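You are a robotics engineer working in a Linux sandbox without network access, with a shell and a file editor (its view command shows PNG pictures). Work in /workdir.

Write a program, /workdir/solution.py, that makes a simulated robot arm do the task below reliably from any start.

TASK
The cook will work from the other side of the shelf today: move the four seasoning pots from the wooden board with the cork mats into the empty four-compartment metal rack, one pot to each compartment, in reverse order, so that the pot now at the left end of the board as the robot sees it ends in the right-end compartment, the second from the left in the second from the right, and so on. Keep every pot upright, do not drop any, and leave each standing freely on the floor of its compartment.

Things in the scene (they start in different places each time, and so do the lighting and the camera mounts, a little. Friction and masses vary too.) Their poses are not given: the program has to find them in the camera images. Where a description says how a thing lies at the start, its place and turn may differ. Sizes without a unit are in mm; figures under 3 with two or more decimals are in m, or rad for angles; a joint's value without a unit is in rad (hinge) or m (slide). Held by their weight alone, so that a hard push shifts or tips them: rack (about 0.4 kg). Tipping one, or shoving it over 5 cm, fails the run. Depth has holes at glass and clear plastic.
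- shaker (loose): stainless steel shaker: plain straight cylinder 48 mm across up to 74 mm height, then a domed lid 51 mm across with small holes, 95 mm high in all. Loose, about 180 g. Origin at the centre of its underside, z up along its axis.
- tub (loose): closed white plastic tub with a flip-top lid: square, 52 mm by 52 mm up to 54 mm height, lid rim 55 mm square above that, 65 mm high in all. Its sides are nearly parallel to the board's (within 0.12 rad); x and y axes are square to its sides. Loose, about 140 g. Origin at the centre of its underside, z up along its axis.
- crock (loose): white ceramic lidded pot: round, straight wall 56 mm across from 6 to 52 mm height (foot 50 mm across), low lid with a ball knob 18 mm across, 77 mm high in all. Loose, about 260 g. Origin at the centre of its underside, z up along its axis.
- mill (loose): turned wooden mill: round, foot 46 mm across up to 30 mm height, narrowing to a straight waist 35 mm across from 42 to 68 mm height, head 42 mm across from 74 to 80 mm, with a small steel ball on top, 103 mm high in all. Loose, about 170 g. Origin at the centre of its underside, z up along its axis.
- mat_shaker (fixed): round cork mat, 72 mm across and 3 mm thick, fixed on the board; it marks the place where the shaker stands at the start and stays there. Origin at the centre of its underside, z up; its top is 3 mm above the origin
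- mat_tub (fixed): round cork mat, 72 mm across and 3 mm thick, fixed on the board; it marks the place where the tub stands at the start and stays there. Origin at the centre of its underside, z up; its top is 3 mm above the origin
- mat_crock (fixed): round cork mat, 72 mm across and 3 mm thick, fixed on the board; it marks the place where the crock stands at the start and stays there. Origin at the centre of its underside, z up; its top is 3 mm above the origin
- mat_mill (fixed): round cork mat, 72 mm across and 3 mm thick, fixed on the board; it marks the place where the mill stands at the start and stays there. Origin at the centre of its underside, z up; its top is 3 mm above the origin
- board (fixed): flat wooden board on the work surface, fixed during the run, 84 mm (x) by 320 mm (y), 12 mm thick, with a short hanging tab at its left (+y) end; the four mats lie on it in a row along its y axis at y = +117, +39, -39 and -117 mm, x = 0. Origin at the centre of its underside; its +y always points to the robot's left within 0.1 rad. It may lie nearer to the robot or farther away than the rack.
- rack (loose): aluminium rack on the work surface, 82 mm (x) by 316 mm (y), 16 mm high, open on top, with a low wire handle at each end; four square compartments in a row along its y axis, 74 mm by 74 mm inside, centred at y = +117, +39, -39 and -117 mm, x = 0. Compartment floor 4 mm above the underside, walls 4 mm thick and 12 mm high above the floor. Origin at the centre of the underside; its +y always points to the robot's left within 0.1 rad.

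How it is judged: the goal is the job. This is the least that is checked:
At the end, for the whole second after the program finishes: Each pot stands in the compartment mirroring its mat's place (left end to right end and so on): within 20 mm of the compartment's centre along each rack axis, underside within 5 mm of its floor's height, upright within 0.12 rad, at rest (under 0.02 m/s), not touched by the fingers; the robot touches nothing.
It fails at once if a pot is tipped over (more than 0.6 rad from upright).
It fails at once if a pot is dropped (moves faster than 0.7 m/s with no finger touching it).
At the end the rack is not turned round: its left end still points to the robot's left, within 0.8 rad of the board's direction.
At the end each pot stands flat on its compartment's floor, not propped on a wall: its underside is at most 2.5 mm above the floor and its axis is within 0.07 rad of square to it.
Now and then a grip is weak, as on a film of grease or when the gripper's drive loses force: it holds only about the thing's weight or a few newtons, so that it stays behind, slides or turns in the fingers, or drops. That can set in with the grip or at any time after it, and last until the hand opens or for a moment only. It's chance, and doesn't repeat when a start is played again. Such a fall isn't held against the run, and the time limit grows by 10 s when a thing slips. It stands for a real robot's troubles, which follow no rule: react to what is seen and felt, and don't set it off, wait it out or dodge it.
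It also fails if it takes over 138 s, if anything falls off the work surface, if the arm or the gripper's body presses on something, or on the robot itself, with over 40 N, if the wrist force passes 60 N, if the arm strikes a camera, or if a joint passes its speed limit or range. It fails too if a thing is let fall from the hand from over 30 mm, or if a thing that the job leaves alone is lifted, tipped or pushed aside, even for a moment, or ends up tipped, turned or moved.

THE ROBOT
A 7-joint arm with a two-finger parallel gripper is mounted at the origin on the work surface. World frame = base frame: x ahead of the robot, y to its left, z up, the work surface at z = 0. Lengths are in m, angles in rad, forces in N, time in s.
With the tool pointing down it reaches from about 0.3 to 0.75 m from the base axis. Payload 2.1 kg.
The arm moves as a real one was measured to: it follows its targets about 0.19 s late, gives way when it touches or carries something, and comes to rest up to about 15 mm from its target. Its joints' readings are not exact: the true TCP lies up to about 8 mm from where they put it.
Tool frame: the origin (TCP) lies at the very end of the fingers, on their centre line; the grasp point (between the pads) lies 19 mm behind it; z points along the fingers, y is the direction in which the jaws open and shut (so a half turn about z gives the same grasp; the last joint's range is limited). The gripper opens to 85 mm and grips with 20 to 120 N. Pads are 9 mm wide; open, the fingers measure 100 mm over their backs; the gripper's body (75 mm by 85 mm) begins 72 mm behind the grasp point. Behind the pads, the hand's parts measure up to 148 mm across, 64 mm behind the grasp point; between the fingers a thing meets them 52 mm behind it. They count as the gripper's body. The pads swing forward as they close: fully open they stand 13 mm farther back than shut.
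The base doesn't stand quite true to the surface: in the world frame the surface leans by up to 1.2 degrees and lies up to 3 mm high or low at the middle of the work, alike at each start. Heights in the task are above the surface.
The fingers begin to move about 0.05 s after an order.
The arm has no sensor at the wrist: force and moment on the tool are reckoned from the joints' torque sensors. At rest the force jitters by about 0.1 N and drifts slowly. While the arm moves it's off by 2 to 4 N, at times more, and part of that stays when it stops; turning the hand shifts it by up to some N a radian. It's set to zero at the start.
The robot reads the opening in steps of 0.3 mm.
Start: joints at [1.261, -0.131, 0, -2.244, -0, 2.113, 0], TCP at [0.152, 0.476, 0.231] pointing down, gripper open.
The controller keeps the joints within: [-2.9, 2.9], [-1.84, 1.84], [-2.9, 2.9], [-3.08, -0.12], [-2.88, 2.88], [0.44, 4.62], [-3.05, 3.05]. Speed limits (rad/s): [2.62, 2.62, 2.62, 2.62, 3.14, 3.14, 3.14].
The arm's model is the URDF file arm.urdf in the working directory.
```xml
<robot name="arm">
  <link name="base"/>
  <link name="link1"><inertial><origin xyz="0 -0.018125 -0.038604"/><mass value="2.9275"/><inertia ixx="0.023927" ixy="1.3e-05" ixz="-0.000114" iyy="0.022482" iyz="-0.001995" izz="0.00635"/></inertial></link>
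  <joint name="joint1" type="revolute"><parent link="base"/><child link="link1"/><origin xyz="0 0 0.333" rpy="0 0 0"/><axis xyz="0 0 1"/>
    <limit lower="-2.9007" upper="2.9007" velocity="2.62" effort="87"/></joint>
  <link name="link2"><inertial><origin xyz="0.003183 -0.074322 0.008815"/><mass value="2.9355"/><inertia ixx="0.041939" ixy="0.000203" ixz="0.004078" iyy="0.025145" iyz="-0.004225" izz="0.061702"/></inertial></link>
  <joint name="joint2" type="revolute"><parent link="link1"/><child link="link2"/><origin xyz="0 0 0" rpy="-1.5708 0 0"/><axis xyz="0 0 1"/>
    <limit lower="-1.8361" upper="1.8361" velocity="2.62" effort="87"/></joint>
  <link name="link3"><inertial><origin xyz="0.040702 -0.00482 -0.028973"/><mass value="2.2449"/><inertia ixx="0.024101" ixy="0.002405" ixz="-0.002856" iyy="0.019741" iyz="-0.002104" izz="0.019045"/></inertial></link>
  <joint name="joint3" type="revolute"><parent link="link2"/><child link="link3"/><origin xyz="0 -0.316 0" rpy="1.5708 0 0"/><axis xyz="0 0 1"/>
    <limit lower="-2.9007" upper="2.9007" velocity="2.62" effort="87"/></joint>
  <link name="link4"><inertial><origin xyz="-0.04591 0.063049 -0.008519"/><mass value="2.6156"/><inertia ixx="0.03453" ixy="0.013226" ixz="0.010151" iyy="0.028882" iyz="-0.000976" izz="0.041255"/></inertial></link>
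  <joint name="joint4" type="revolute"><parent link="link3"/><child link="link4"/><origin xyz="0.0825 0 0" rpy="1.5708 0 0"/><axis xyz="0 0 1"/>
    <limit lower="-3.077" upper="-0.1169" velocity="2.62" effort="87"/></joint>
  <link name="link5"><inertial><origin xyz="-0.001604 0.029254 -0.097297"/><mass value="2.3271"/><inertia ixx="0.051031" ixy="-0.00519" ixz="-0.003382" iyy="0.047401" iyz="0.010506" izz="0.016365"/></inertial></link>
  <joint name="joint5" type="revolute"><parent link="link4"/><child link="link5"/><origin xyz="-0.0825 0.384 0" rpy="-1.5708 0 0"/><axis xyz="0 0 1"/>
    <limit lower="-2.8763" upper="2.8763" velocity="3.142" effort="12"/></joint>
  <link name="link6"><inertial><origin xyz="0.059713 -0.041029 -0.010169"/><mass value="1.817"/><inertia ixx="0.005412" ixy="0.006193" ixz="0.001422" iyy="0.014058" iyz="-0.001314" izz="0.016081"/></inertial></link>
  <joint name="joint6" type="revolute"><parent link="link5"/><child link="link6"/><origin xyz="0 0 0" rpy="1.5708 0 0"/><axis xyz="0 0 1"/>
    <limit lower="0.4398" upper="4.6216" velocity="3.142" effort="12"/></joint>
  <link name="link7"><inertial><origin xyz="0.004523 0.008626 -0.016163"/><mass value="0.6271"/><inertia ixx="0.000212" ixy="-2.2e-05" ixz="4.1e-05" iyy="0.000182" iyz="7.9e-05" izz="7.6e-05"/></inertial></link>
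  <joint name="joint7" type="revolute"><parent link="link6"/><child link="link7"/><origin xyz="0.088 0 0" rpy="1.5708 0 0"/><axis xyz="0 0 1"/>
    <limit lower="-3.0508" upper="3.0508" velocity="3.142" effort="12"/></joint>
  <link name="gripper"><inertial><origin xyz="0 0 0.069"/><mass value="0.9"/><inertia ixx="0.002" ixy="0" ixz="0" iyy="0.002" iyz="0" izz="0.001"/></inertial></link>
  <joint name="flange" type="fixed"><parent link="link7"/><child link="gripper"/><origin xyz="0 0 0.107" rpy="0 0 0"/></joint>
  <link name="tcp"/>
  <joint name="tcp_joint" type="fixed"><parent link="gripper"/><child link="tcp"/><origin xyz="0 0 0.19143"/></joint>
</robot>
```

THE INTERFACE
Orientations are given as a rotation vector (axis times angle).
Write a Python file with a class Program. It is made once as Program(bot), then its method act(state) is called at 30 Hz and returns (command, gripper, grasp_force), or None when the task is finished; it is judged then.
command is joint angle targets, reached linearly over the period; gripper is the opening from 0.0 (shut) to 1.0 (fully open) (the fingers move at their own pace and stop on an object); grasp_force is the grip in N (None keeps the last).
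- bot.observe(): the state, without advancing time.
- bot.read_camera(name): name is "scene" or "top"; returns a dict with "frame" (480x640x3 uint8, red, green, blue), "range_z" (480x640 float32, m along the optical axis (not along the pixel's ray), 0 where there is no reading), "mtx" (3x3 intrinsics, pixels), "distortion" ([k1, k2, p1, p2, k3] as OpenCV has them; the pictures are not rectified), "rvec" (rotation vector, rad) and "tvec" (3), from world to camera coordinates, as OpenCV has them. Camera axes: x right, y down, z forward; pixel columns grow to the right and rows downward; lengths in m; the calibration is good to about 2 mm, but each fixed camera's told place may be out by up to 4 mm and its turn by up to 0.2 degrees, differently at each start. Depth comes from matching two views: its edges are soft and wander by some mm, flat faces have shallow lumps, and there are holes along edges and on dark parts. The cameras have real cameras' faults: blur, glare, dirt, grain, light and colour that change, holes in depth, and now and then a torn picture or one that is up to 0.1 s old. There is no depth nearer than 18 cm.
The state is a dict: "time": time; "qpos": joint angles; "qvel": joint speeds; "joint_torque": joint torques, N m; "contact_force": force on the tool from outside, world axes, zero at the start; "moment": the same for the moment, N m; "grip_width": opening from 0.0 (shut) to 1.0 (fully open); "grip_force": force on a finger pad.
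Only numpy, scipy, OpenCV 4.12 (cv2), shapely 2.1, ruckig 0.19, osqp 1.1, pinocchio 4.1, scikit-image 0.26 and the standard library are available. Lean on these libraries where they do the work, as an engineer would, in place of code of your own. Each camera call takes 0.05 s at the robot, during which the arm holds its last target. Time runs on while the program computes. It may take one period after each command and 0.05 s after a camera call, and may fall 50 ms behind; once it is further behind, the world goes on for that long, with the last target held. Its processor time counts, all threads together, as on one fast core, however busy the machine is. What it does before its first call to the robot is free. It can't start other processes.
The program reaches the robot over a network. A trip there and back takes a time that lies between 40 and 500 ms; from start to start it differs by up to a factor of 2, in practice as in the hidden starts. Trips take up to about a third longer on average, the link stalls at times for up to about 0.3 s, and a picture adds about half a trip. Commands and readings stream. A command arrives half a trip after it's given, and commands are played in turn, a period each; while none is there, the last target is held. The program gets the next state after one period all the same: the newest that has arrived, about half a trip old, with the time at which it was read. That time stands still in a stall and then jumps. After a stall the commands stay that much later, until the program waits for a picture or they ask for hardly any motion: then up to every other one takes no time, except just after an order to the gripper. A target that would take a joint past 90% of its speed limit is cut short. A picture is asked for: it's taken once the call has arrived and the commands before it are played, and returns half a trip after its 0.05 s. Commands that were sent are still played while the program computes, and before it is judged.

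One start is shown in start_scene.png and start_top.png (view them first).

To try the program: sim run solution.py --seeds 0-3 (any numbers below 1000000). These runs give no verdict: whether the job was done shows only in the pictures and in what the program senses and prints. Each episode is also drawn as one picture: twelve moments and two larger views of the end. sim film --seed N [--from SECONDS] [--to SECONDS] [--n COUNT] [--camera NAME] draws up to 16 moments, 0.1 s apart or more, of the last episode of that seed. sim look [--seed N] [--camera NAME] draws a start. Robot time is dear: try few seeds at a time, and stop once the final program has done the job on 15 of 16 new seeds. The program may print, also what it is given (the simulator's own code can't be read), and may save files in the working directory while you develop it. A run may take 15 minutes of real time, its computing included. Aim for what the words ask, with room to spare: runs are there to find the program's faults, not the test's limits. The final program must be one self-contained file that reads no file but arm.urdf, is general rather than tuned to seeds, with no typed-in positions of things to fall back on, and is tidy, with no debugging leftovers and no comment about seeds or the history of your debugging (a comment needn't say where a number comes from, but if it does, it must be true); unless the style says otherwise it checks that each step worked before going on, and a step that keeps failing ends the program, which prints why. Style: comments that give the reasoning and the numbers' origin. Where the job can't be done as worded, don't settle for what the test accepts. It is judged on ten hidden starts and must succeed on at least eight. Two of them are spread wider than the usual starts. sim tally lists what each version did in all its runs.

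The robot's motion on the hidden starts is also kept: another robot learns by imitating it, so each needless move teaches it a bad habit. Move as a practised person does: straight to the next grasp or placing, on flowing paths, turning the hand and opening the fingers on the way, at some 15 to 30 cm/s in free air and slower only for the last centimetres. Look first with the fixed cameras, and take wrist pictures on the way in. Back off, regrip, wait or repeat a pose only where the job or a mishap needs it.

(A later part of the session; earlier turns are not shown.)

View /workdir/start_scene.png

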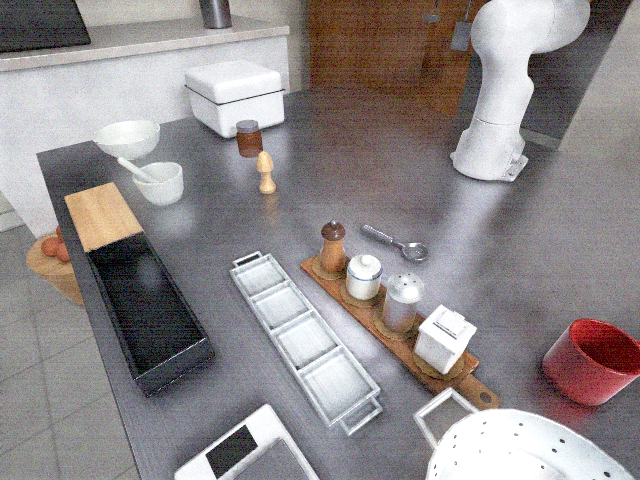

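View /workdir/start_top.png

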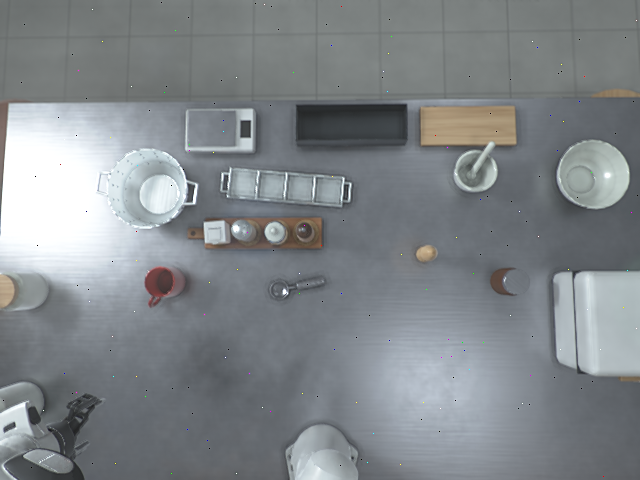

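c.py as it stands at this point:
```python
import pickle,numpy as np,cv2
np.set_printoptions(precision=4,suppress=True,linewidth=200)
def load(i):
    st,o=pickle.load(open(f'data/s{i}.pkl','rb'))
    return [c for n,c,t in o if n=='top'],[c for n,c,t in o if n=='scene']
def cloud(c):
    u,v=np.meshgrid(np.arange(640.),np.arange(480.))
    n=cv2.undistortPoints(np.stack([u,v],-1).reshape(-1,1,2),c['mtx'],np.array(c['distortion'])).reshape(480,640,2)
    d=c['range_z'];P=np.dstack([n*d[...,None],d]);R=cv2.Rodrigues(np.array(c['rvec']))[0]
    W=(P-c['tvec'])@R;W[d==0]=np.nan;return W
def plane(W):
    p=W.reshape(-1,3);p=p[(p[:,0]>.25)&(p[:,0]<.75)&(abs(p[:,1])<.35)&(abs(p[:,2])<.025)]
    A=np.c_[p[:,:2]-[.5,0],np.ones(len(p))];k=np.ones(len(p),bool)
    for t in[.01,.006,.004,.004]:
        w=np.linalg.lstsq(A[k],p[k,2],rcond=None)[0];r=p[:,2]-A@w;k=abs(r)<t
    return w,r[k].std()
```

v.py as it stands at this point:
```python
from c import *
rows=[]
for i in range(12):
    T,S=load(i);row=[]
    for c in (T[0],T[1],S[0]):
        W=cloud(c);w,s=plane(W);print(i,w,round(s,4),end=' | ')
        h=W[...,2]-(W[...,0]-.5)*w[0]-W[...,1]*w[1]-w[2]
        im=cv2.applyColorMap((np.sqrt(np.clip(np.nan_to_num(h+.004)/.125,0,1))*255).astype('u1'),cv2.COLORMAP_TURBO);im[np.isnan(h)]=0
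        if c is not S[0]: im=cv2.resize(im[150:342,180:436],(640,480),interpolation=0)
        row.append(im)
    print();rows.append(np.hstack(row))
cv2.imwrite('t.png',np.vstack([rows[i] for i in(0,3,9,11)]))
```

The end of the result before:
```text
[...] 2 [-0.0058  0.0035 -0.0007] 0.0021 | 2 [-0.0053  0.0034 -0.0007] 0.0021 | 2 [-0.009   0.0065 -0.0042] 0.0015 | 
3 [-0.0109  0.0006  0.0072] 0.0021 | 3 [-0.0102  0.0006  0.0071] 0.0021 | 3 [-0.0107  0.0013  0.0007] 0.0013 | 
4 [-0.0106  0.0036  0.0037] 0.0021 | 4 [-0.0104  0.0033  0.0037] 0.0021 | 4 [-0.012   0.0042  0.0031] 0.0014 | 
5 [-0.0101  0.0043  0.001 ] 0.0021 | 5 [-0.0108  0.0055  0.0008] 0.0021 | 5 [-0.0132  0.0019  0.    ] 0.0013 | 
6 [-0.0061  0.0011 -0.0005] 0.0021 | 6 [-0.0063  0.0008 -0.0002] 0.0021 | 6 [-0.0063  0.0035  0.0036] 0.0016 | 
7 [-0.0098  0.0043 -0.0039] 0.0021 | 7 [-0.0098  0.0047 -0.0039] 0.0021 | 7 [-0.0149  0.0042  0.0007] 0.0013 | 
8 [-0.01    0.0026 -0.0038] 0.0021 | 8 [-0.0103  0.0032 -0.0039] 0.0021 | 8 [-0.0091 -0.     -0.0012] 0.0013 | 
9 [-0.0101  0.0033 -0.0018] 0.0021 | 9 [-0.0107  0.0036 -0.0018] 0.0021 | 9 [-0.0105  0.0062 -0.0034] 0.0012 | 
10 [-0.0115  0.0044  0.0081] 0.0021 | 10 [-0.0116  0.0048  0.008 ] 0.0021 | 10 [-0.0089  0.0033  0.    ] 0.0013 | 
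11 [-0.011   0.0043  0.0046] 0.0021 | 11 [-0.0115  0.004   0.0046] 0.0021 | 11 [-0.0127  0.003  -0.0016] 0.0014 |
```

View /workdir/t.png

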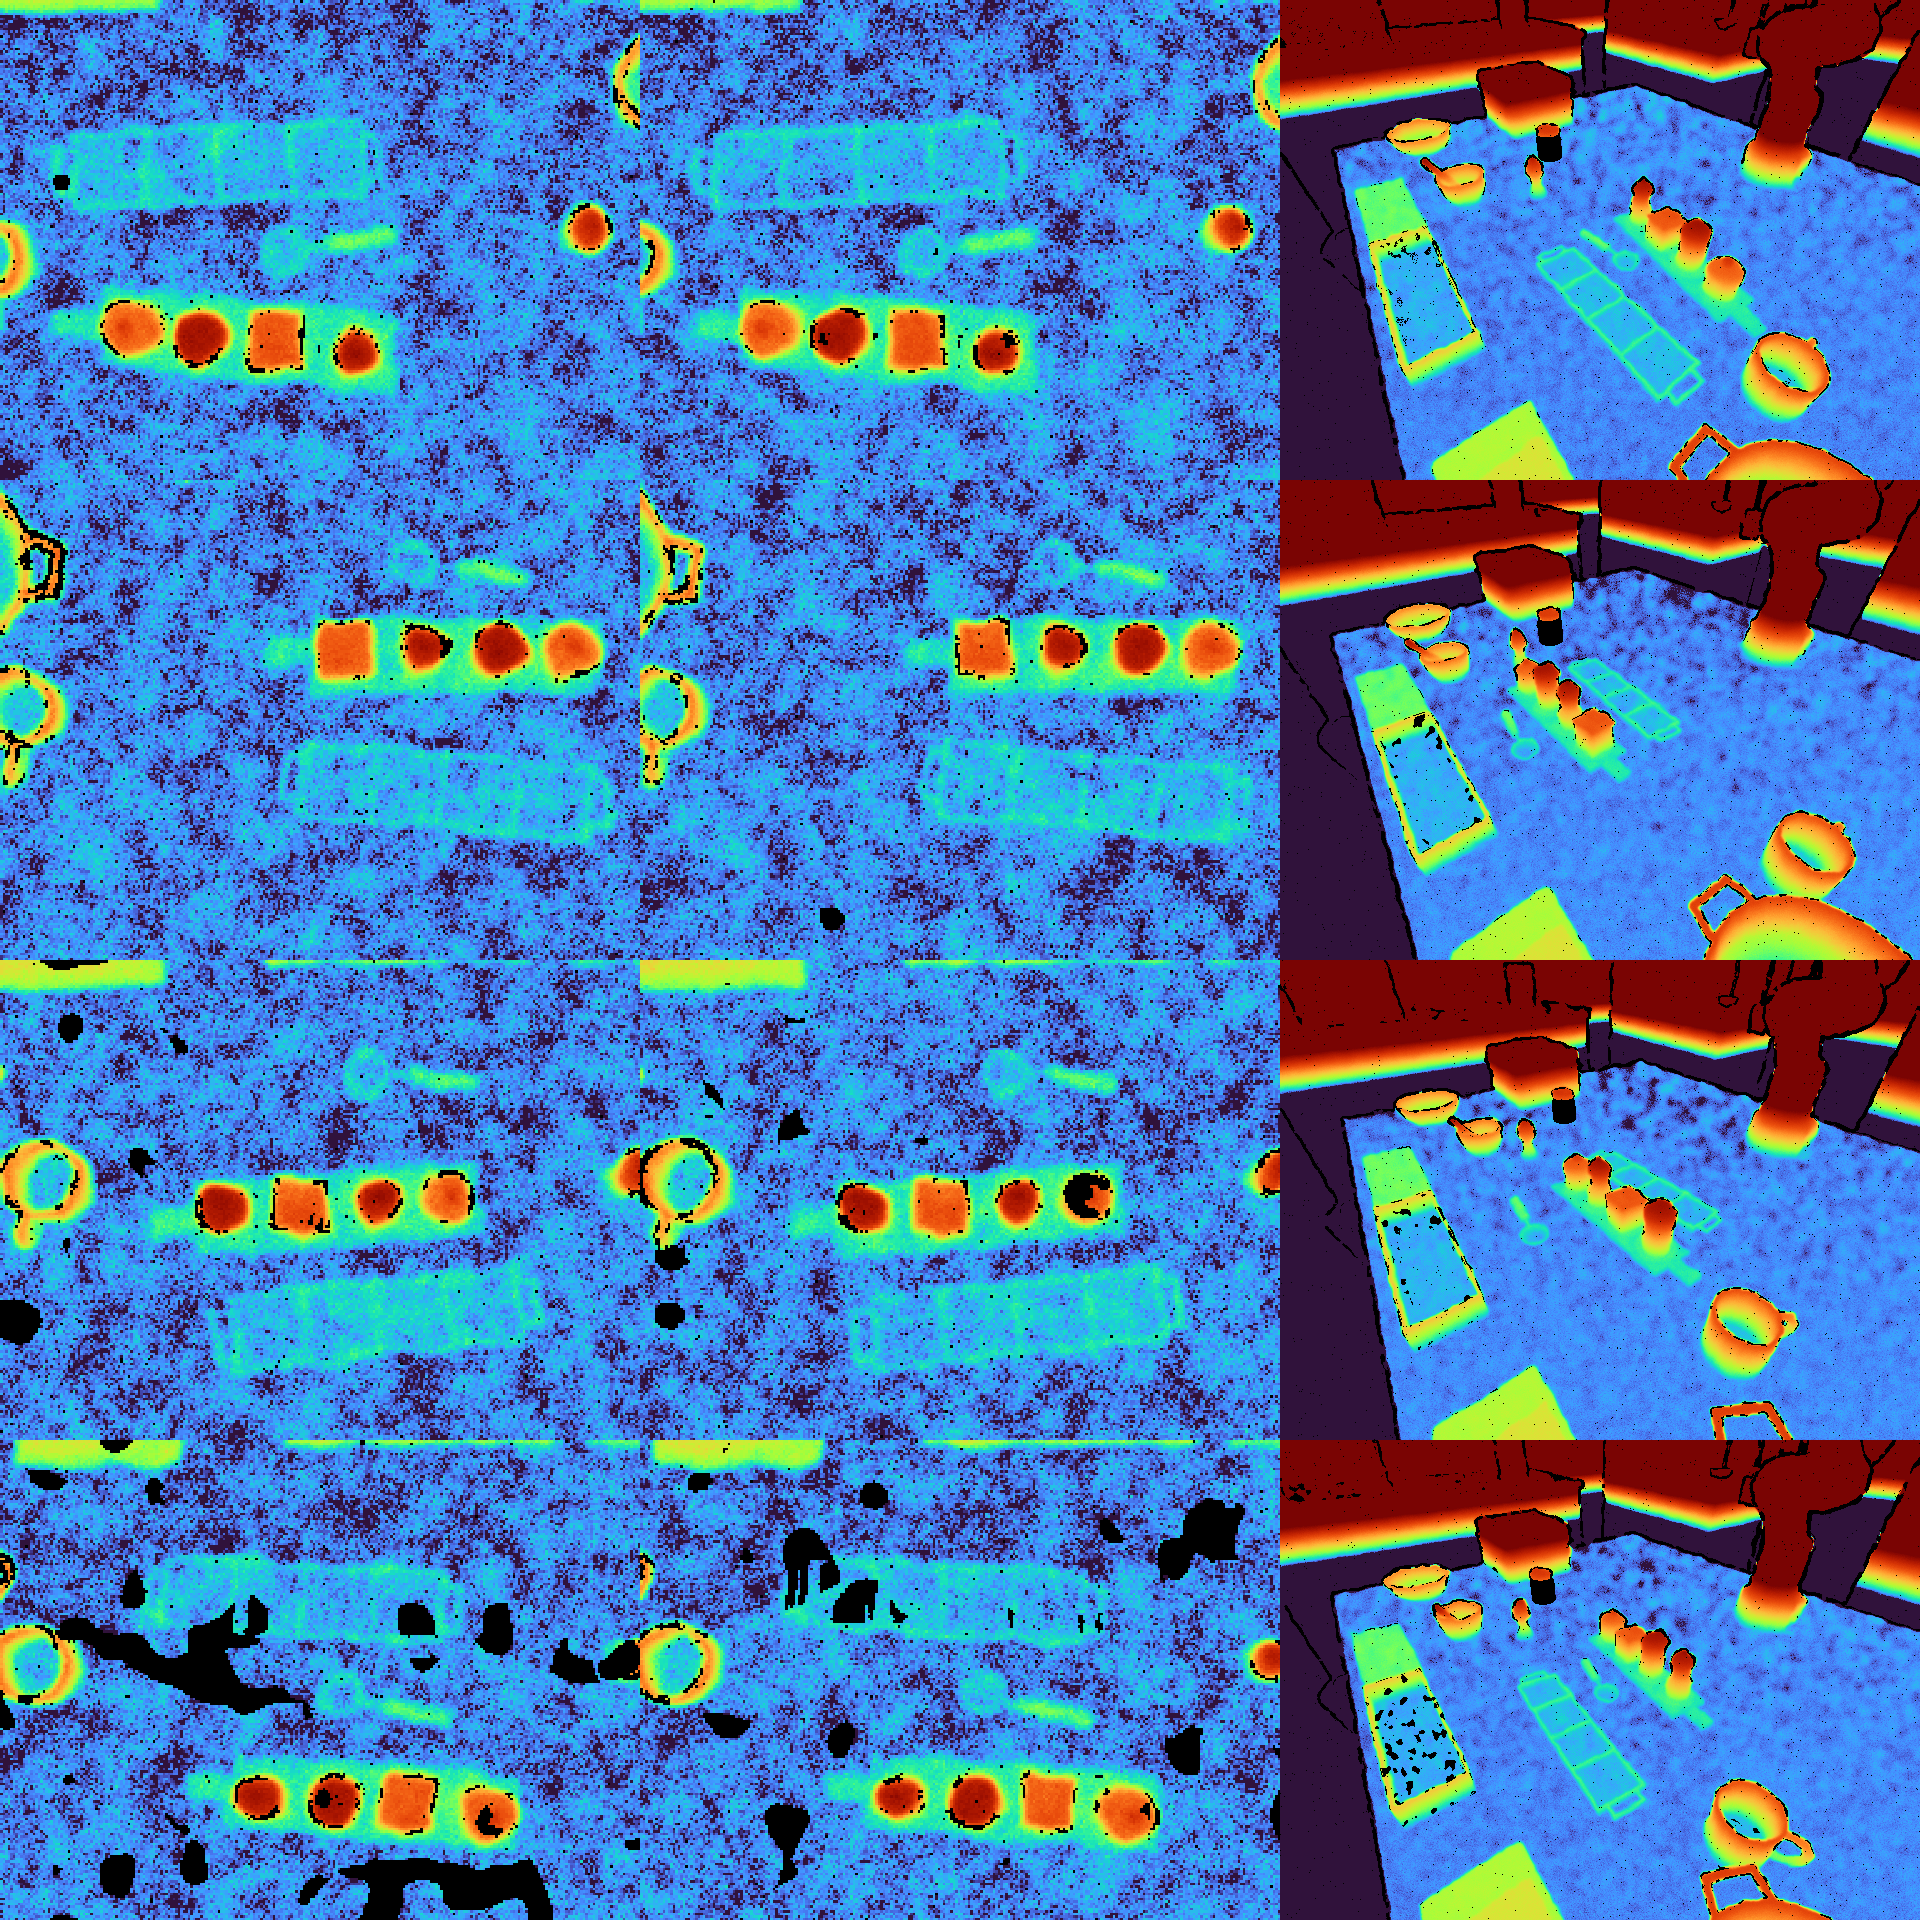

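```bash
cd /workdir; cat > v.py <<'E'
from c import *
ims=[]
for i,(x,y) in ((1,(225,215)),(7,(275,215))):
    T,S=load(i);f=np.mean([s['frame'] for s in S],0);f=np.clip(f*200/np.percentile(f[y:y+190,x:x+220],97),0,255).astype('u1')
    ims.append(cv2.resize(f[y:y+190,x:x+220,::-1],None,fx=4.3,fy=4.3,interpolation=cv2.INTER_CUBIC))
cv2.imwrite('t.png',np.hstack(ims))
E
python3 v.py
cat > probe.py <<'E'
import numpy as np, pickle, time, pinocchio as pin
from scipy.spatial.transform import Rotation as Ro
M=pin.buildModelFromUrdf('arm.urdf');D=M.createData();F=M.getFrameId('tcp')
def fk(q):
    pin.framesForwardKinematics(M,D,q);return D.oMf[F].translation.copy(),D.oMf[F].rotation.copy()
def ik(q,p,R):
    for _ in range(4):
        a,B=fk(q);e=np.r_[p-a,pin.log3(R@B.T)];J=pin.computeFrameJacobian(M,D,q,F,pin.LOCAL_WORLD_ALIGNED)
        J=np.vstack([J,np.eye(7)[2]]);q=q+np.linalg.solve(J,np.r_[e,-q[2]])
    return q
def down(y): return Ro.from_euler('xz',[np.pi,y]).as_matrix()
class Program:
    def __init__(s,bot): s.bot=bot;s.g=s.run();s.log=[];s.pics=[]
    def act(s,st):
        s.st=st;r=next(s.g,None)
        if r: s.log.append((st,r))
        return r
    def run(s):
        q=s.st['qpos'].copy();p,R=fk(q);y=np.arctan2(R[1,0],R[0,0]);print(y)
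        for P,Y,T,g in [([.45,.1,.2],np.pi/2,2.6,1),([.62,.15,.16],np.pi/2,1.3,1),([.62,.15,.16],np.pi/2,.3,.6),([.62,.15,.16],np.pi/2,.3,0),([.62,.15,.2],np.pi/4,1.,1),([.45,-.1,.16],np.pi/2,1.8,1),([.45,-.1,.2],np.pi/2,1.5,1),([.47,-.1,.2],np.pi/2,1.,1)]:
            P=np.array(P);n=int(T*30)
            for i in range(1,n+25):
                u=min(i/n,1);u=u**3*(10-15*u+6*u*u);q=ik(q,p+(P-p)*u,down(y+(Y-y)*u));yield q,g,40
            p,y=P,Y;print(P,np.round((fk(s.st['qpos'])[0]-P)*1e3,1),np.round((s.st['qpos']-q)*1e3,1),s.st['contact_force'].round(1))
            s.pics.append((s.bot.read_camera('scene'),s.bot.read_camera('top'),s.bot.observe()))
        pickle.dump((s.log,s.pics),open('data/probe.pkl','wb'))
E
sim run probe.py --seeds 1
```

View /workdir/t.png

```text
seed 1: ran (20.65 s, 0.06 s of it while the program computed)
  peaks (forces smoothed over 0.04 s; joint_speed as a share of its limit): {'wrist_N': 1.04, 'joint_speed': 0.43}
  printed:
    1.261021263686664
    [0.45 0.1  0.2 ] [-6.7 -1.2 -2.7] [ 11.5  -8.7 -11.9 -14.2   0.   -4.8  17.9] [ 0.3  3.3 -0.7]
    [0.62 0.15 0.16] [-0.9 -3.6 -3.6] [ -4.2  -8.7  -1.  -25.4   0.   26.9  -0.9] [0.6 1.8 0.7]
    [0.62 0.15 0.16] [-1.  -3.7 -3.6] [ -4.2  -8.7  -1.  -25.3  -0.   26.7  -0.9] [0.5 2.1 0.9]
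    [0.62 0.15 0.16] [-1.  -3.6 -3.5] [ -4.2  -8.7  -1.  -25.3   0.   26.7  -0.9] [0.4 2.1 1.7]
    [0.62 0.15 0.2 ] [ 3.4 -2.7 -7.1] [ -4.2   8.1  -1.   -8.8  -0.   25.  -17.2] [-0.3  0.5 -0.4]
    [ 0.45 -0.1   0.16] [ 1.3 -0.4 -4.2] [  7.5  26.5  -8.1  22.6  -0.  -17.6  17.6] [ 3.   3.1 -0.1]
    [ 0.45 -0.1   0.2 ] [ 2.  -0.4 -8.2] [ 7.5 14.2 -8.1 -9.2  0.  27.7 17.4] [-0.4  1.1  0.3]
    [ 0.47 -0.1   0.2 ] [-2.  -1.8 -4.2] [ -1.5  -7.4  -3.2 -22.5   0.   26.3   8.4] [1.1 0.8 0.5]
seed 1 drawn, picture: /workdir/pics/film_13_1.png
1 run
```

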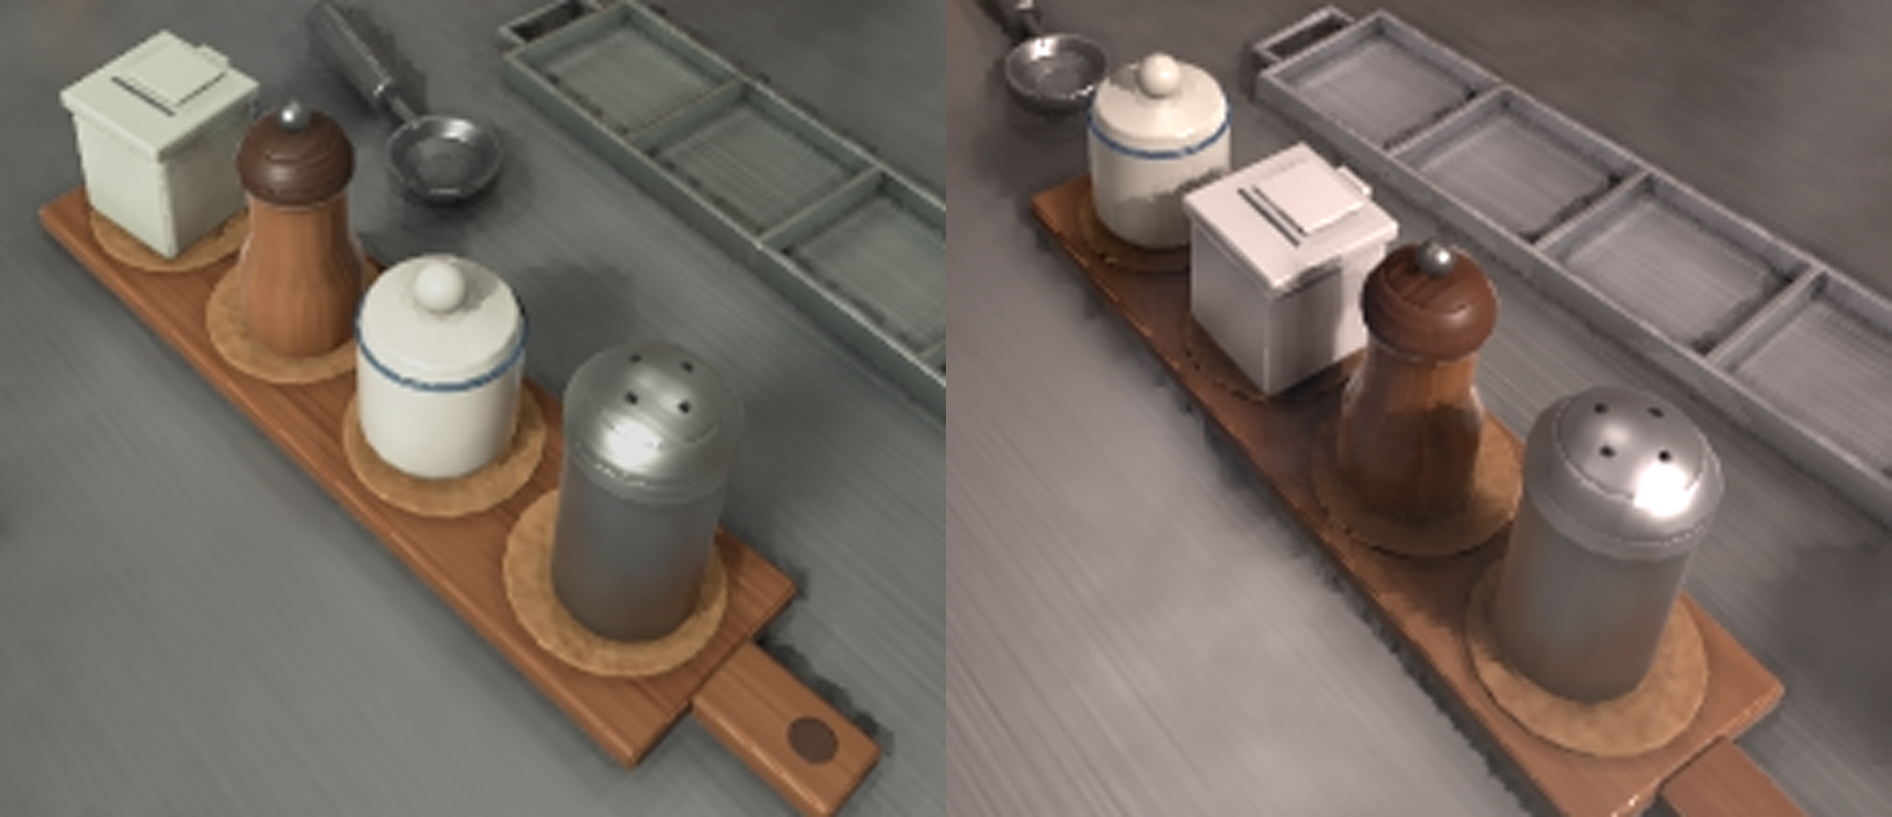

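```bash
cd /workdir; cat > v.py <<'E'
from c import *
from probe import fk
log,pics=pickle.load(open('data/probe.pkl','rb'))
rows=[]
for k in (1,2,4,5):
    s,t,st=pics[k];p,R=fk(st['qpos']);print(st['grip_width'],st['grip_force'])
    uv=cv2.projectPoints((p+[0,0,.05])[None],s['rvec'],s['tvec'],s['mtx'],np.array(s['distortion']))[0].ravel().astype(int)
    x,y=uv[0]-90,max(0,uv[1]-90)
    a=cv2.resize(s['frame'][y:y+180,x:x+180,::-1],(480,480),interpolation=2)
    d=s['range_z'][y:y+180,x:x+180];m=d[d>0].min()
    b=cv2.applyColorMap(np.clip((d-m)/.3*255,0,255).astype('u1'),cv2.COLORMAP_TURBO);b[d==0]=0
    row=[a,cv2.resize(b,(480,480),interpolation=0)]
    L=(cloud(s).reshape(-1,3)-p)@R;L=L[(abs(L[:,:2]).max(1)<.1)&(L[:,2]<.02)&(L[:,2]>-.2)]
    for ax in(0,1):
        im=np.full((480,480,3),255,'u1');im[::20]=220;im[:,::20]=220;im[440]=(0,0,255);im[:,240]=(0,0,255)
        for l in L: cv2.circle(im,(int(240+l[ax]*2000),int(440+l[2]*2000)),1,(0,0,0) if l[1-ax]>0 else(255,0,0),-1)
        row.append(im)
    rows.append(np.hstack(row))
cv2.imwrite('t.png',np.vstack(rows))
try:
    import matplotlib; print('mpl')
except Exception as e: print(e)
q=np.array([l[0]['qpos'] for l in log]);c=np.array([l[1][0] for l in log]);t=np.array([l[0]['time'] for l in log])
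im=np.full((7*200,1800,3),255,'u1')
for j in range(7):
    im[j*200+100]=128;im[j*200+50]=220;im[j*200+150]=220
    e=np.roll(c[:,j],7)-q[:,j];e[:7]=0
    for v,col in((e*2500,(0,0,255)),(np.gradient(c[:,j])*30*100,(255,0,0)),(np.gradient(q[:,j])*30*100,(0,160,0))):
        cv2.polylines(im,[np.c_[np.arange(len(v))*3.6,j*200+100-v].astype('i4')],False,col,1)
cv2.imwrite('s.png',im)
print(np.diff(t)[:60])
E
python3 v.py
```

View /workdir/t.png

View /workdir/s.png

```text
1.0002810304449647 0.0
0.5988524590163934 0.0
1.0002810304449647 0.0
1.0002810304449647 0.0
No module named 'matplotlib'
[0.     0.0167 0.0416 0.0417 0.025  0.0333 0.0334 0.0333 0.0167 0.0416 0.0334 0.0416 0.0167 0.05   0.0333 0.0334 0.0166 0.0584 0.025  0.0416 0.025  0.0334 0.025  0.0416 0.025  0.0334 0.0416 0.025
 0.0334 0.0416 0.0417 0.0333 0.0167 0.025  0.0333 0.05   0.0417 0.025  0.0333 0.0334 0.0416 0.0334 0.025  0.0333 0.025  0.0167 0.0583 0.0417 0.0333 0.025  0.0417 0.025  0.0333 0.0333 0.0334 0.0416
 0.025  0.0334 0.0333 0.0333]
```

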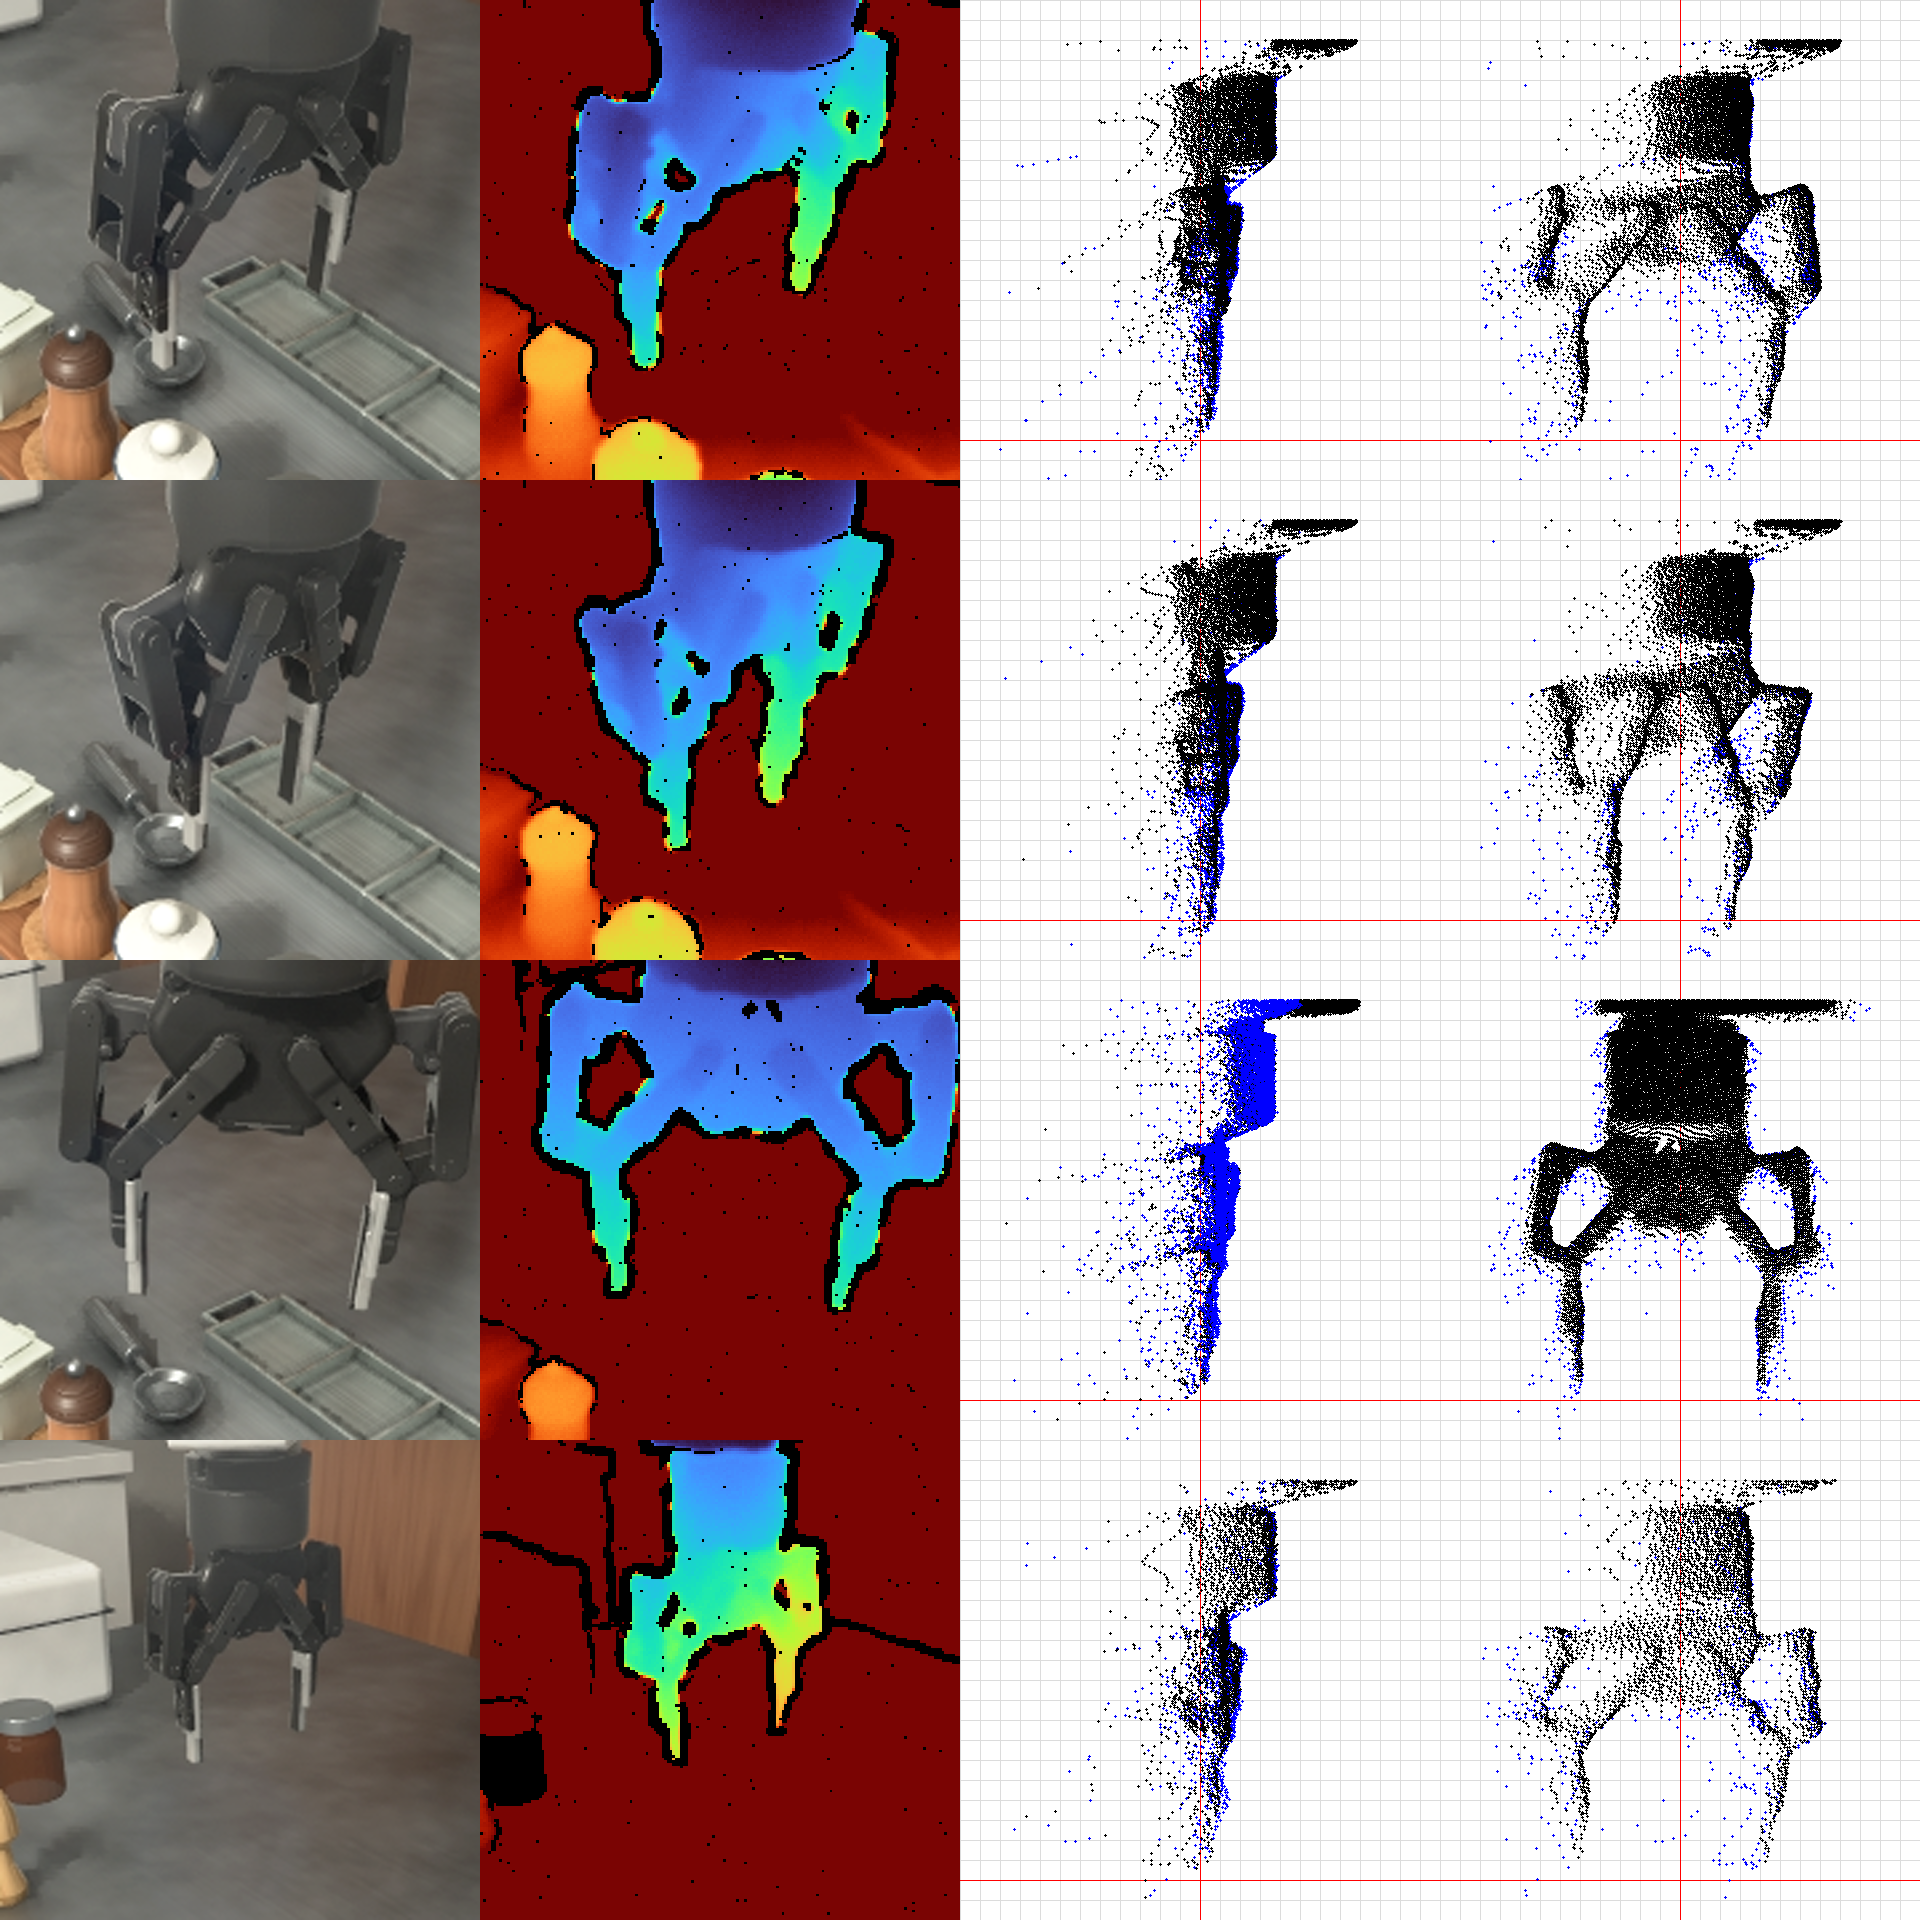

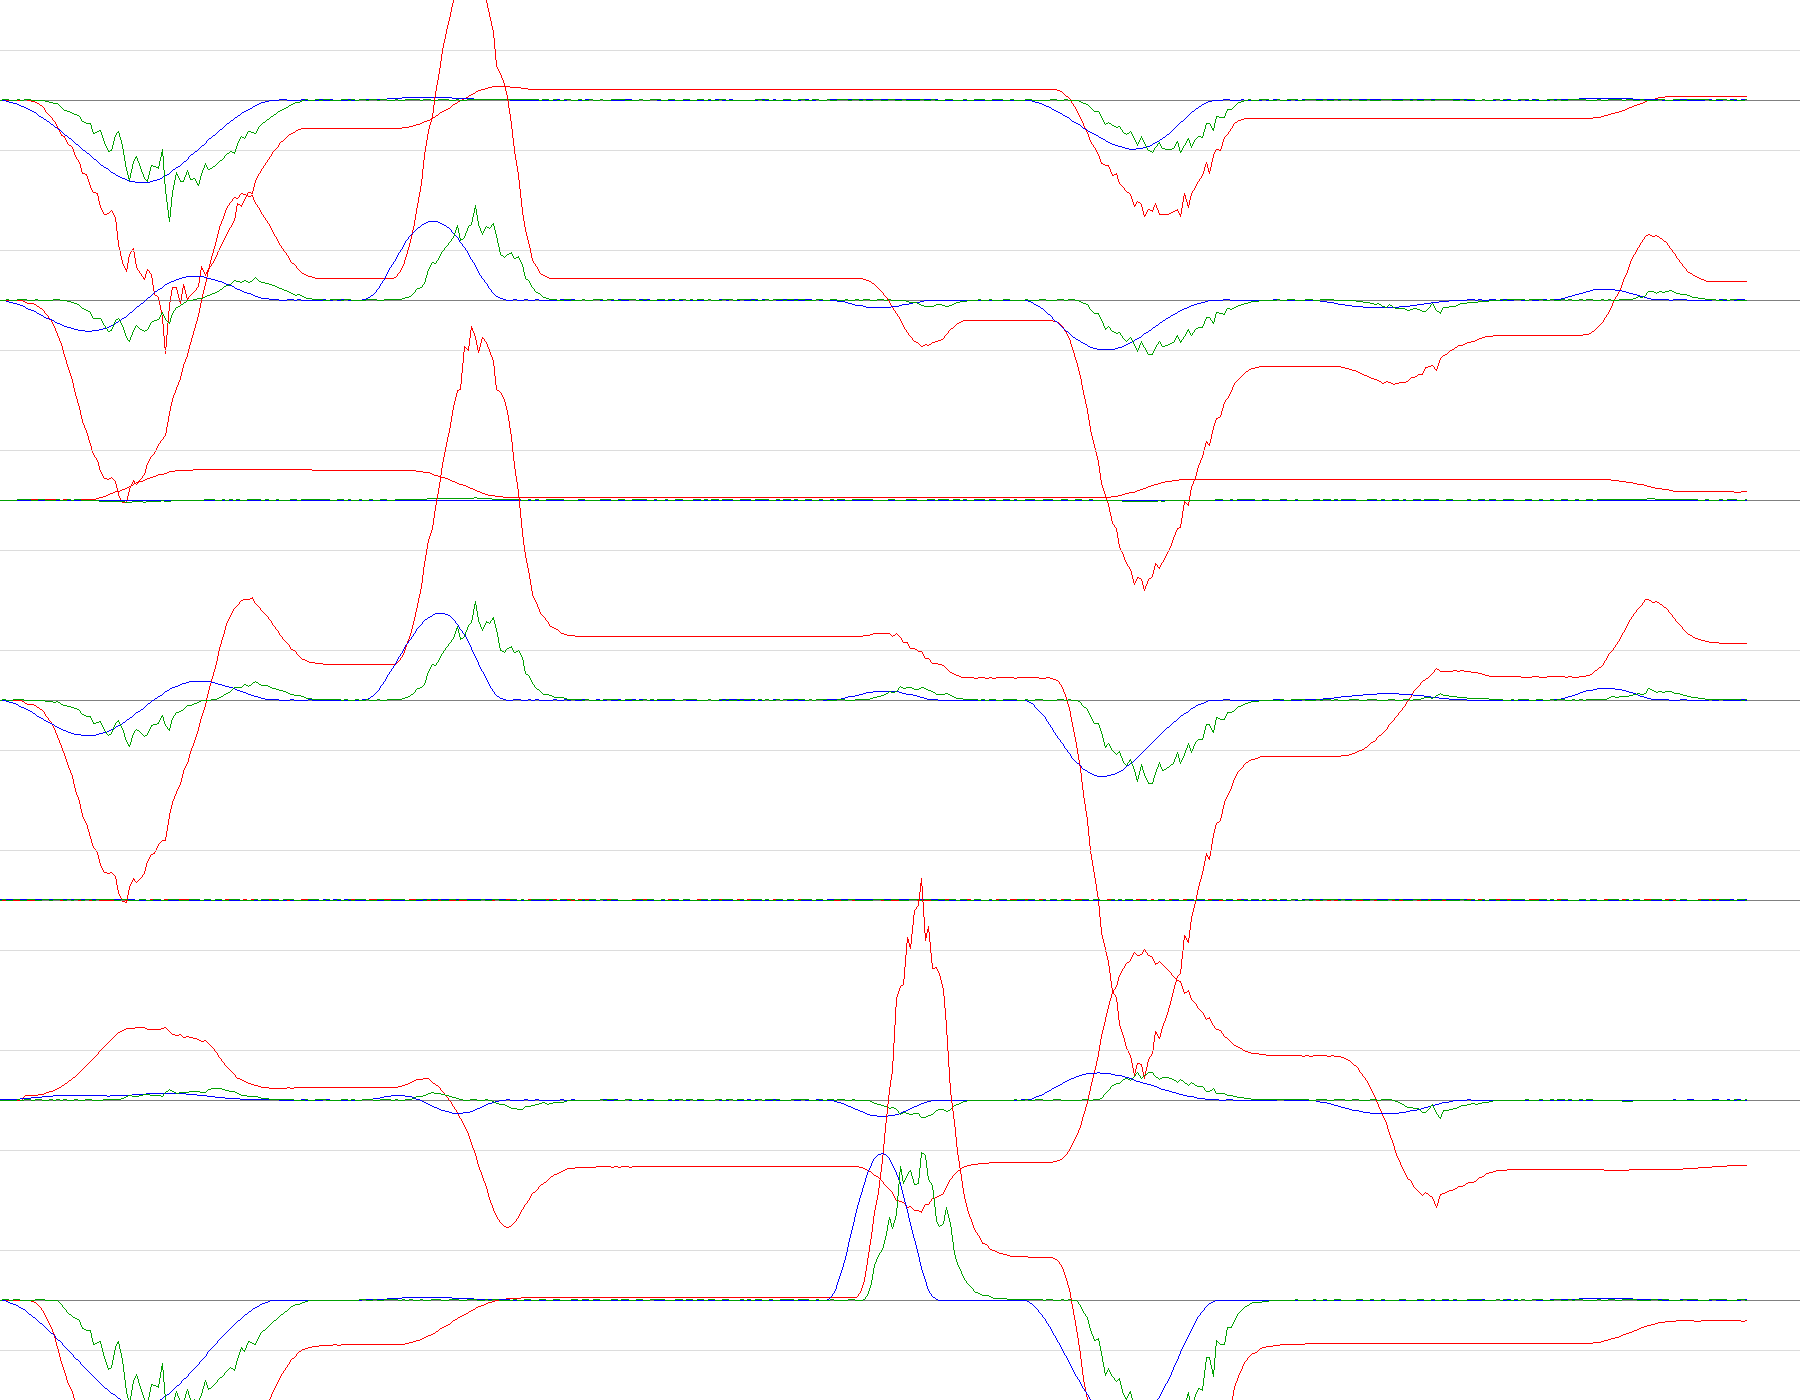

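```bash
cd /workdir; cat > idn.py <<'E'
from c import *
from probe import *
from scipy.optimize import least_squares
from scipy.ndimage import gaussian_filter1d as gf
log,pics=pickle.load(open('data/probe.pkl','rb'))
def Jc(q): return pin.computeFrameJacobian(M,D,q,F,pin.LOCAL_WORLD_ALIGNED).copy()
q=np.array([l[0]['qpos'] for l in log]);v=np.array([l[0]['qvel'] for l in log]);c=np.array([l[1][0] for l in log]);t=np.array([l[0]['time'] for l in log])
ends=np.where(np.diff(t)>.2)[0];print(ends,np.diff(t)[ends])
for kx in(400,750):
  for i in list(ends)+[-1]:
    J=Jc(q[i]);K=np.diag([40,30,50,25,35,25,10])+J.T@np.diag([kx]*3+[15]*3)@J;print(K@(c[i]-q[i]))
  print()
n=np.cumsum([0]+[int(T*30)+24 for T in(2.6,1.3,.3,.3,1,1.8,1.5,1)])
tc=np.zeros(len(t))
for a,b in zip(n,n[1:]):
    k=np.arange(b-a)/30;tc[a:b]=k+np.median(t[a:b]-k)
Js=np.array([Jc(x) for x in q]);acc=np.gradient(gf(v,1.5,axis=0),axis=0)*30
tau=np.array([pin.rnea(M,D,x,y,z)-pin.computeGeneralizedGravity(M,D,x) for x,y,z in zip(q,v,acc)])
mov=abs(v)>.02
def res(p):
    cd=np.stack([np.interp(t-p[0],tc,c[:,j]) for j in range(7)],1);e=cd-q
    K=np.diag([40,30,50,25,35,25,10])+np.einsum('nij,i,nik->njk',Js,np.repeat(p[1:3],3),Js)
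    Dm=p[5]*np.diag([4,6,5,5,3,2,1])+np.einsum('nij,i,nik->njk',Js,np.repeat(p[3:5],3),Js)
    return (np.einsum('njk,nk->nj',K,e)-np.einsum('njk,nk->nj',Dm,v)-tau-p[6]*acc-p[7:14]*np.sign(v))[mov]
r=least_squares(res,[.1,500,15,37,2,1,.1]+[.5]*7,loss='soft_l1',f_scale=.1);print(r.x,res(r.x).std(),np.median(abs(res(r.x))))
print(np.array([l[0]['grip_width'] for l in log])[n[2]:n[4]+30].round(2))
E
python3 idn.py
```

```text
[102 165 198 231 285 363 432] [0.4167 0.4    0.4167 0.4334 0.4416 0.3917 0.4333]
[-0.2504 -0.761   0.8117  2.2605 -0.2167  1.1884 -0.448 ]
[ 1.0734 -0.6184  0.9841  1.453   0.223  -0.4788 -0.0554]
[ 1.0818 -0.6188  0.9932  1.4559  0.2268 -0.4687 -0.0555]
[ 1.0709 -0.6178  0.9846  1.4543  0.226  -0.4722 -0.0485]
[ 0.8563 -1.7797  0.7666  0.967   0.385  -0.8064  0.351 ]
[-0.0042 -1.8052  0.7009  0.2005 -0.1804  0.7408 -0.4474]
[-0.0301 -1.7696  0.6771  1.2589 -0.1834 -0.6963 -0.4425]
[ 0.6759 -0.4869  0.75    1.4281  0.0328 -0.4847 -0.2805]

[-0.3038 -1.5212  0.7648  3.7912 -0.2382  1.9866 -0.448 ]
[ 1.8107 -1.5213  1.7473  2.303   0.4468 -0.1755 -0.0554]
[ 1.8256 -1.5205  1.7631  2.3082  0.4526 -0.1629 -0.0555]
[ 1.8101 -1.5193  1.7498  2.3054  0.4505 -0.1674 -0.0485]
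[ 1.615  -3.2284  1.5392  1.7275  0.6387 -0.8601  0.351 ]
[ 0.0171 -2.4066  0.7215  0.5873 -0.1727  0.7216 -0.4474]
[-0.0294 -3.002   0.6795  2.2145 -0.1824 -0.6427 -0.4425]
[ 1.0411 -1.2552  1.0943  2.3314  0.1724 -0.1877 -0.2805]

[    0.2045    60.9779    -6.4049     5.5167    -0.5944     1.0631     0.0105     1.0538     0.4128 -2795.2037     0.5688     7.8566     0.5534     0.1055] 0.39627148828989156 0.15405366269758103
[1.   1.   1.   1.   1.   0.97 0.9  0.86 0.8  0.74 0.71 0.65 0.6  0.6  0.6  0.6  0.6  0.6  0.6  0.6  0.6  0.6  0.6  0.6  0.6  0.6  0.6  0.6  0.6  0.6  0.6  0.6  0.6  0.6  0.6  0.6  0.6  0.59 0.54
 0.5  0.43 0.38 0.33 0.27 0.21 0.15 0.11 0.03 0.01 0.   0.   0.   0.   0.   0.   0.   0.   0.   0.   0.   0.   0.   0.   0.   0.   0.   0.   0.   0.   0.   0.   0.02 0.09 0.14 0.22 0.26 0.3  0.35
 0.42 0.49 0.55 0.61 0.67 0.74 0.77 0.85 0.92 0.96 1.   1.   1.   1.   1.   1.   1.   1.  ]
```

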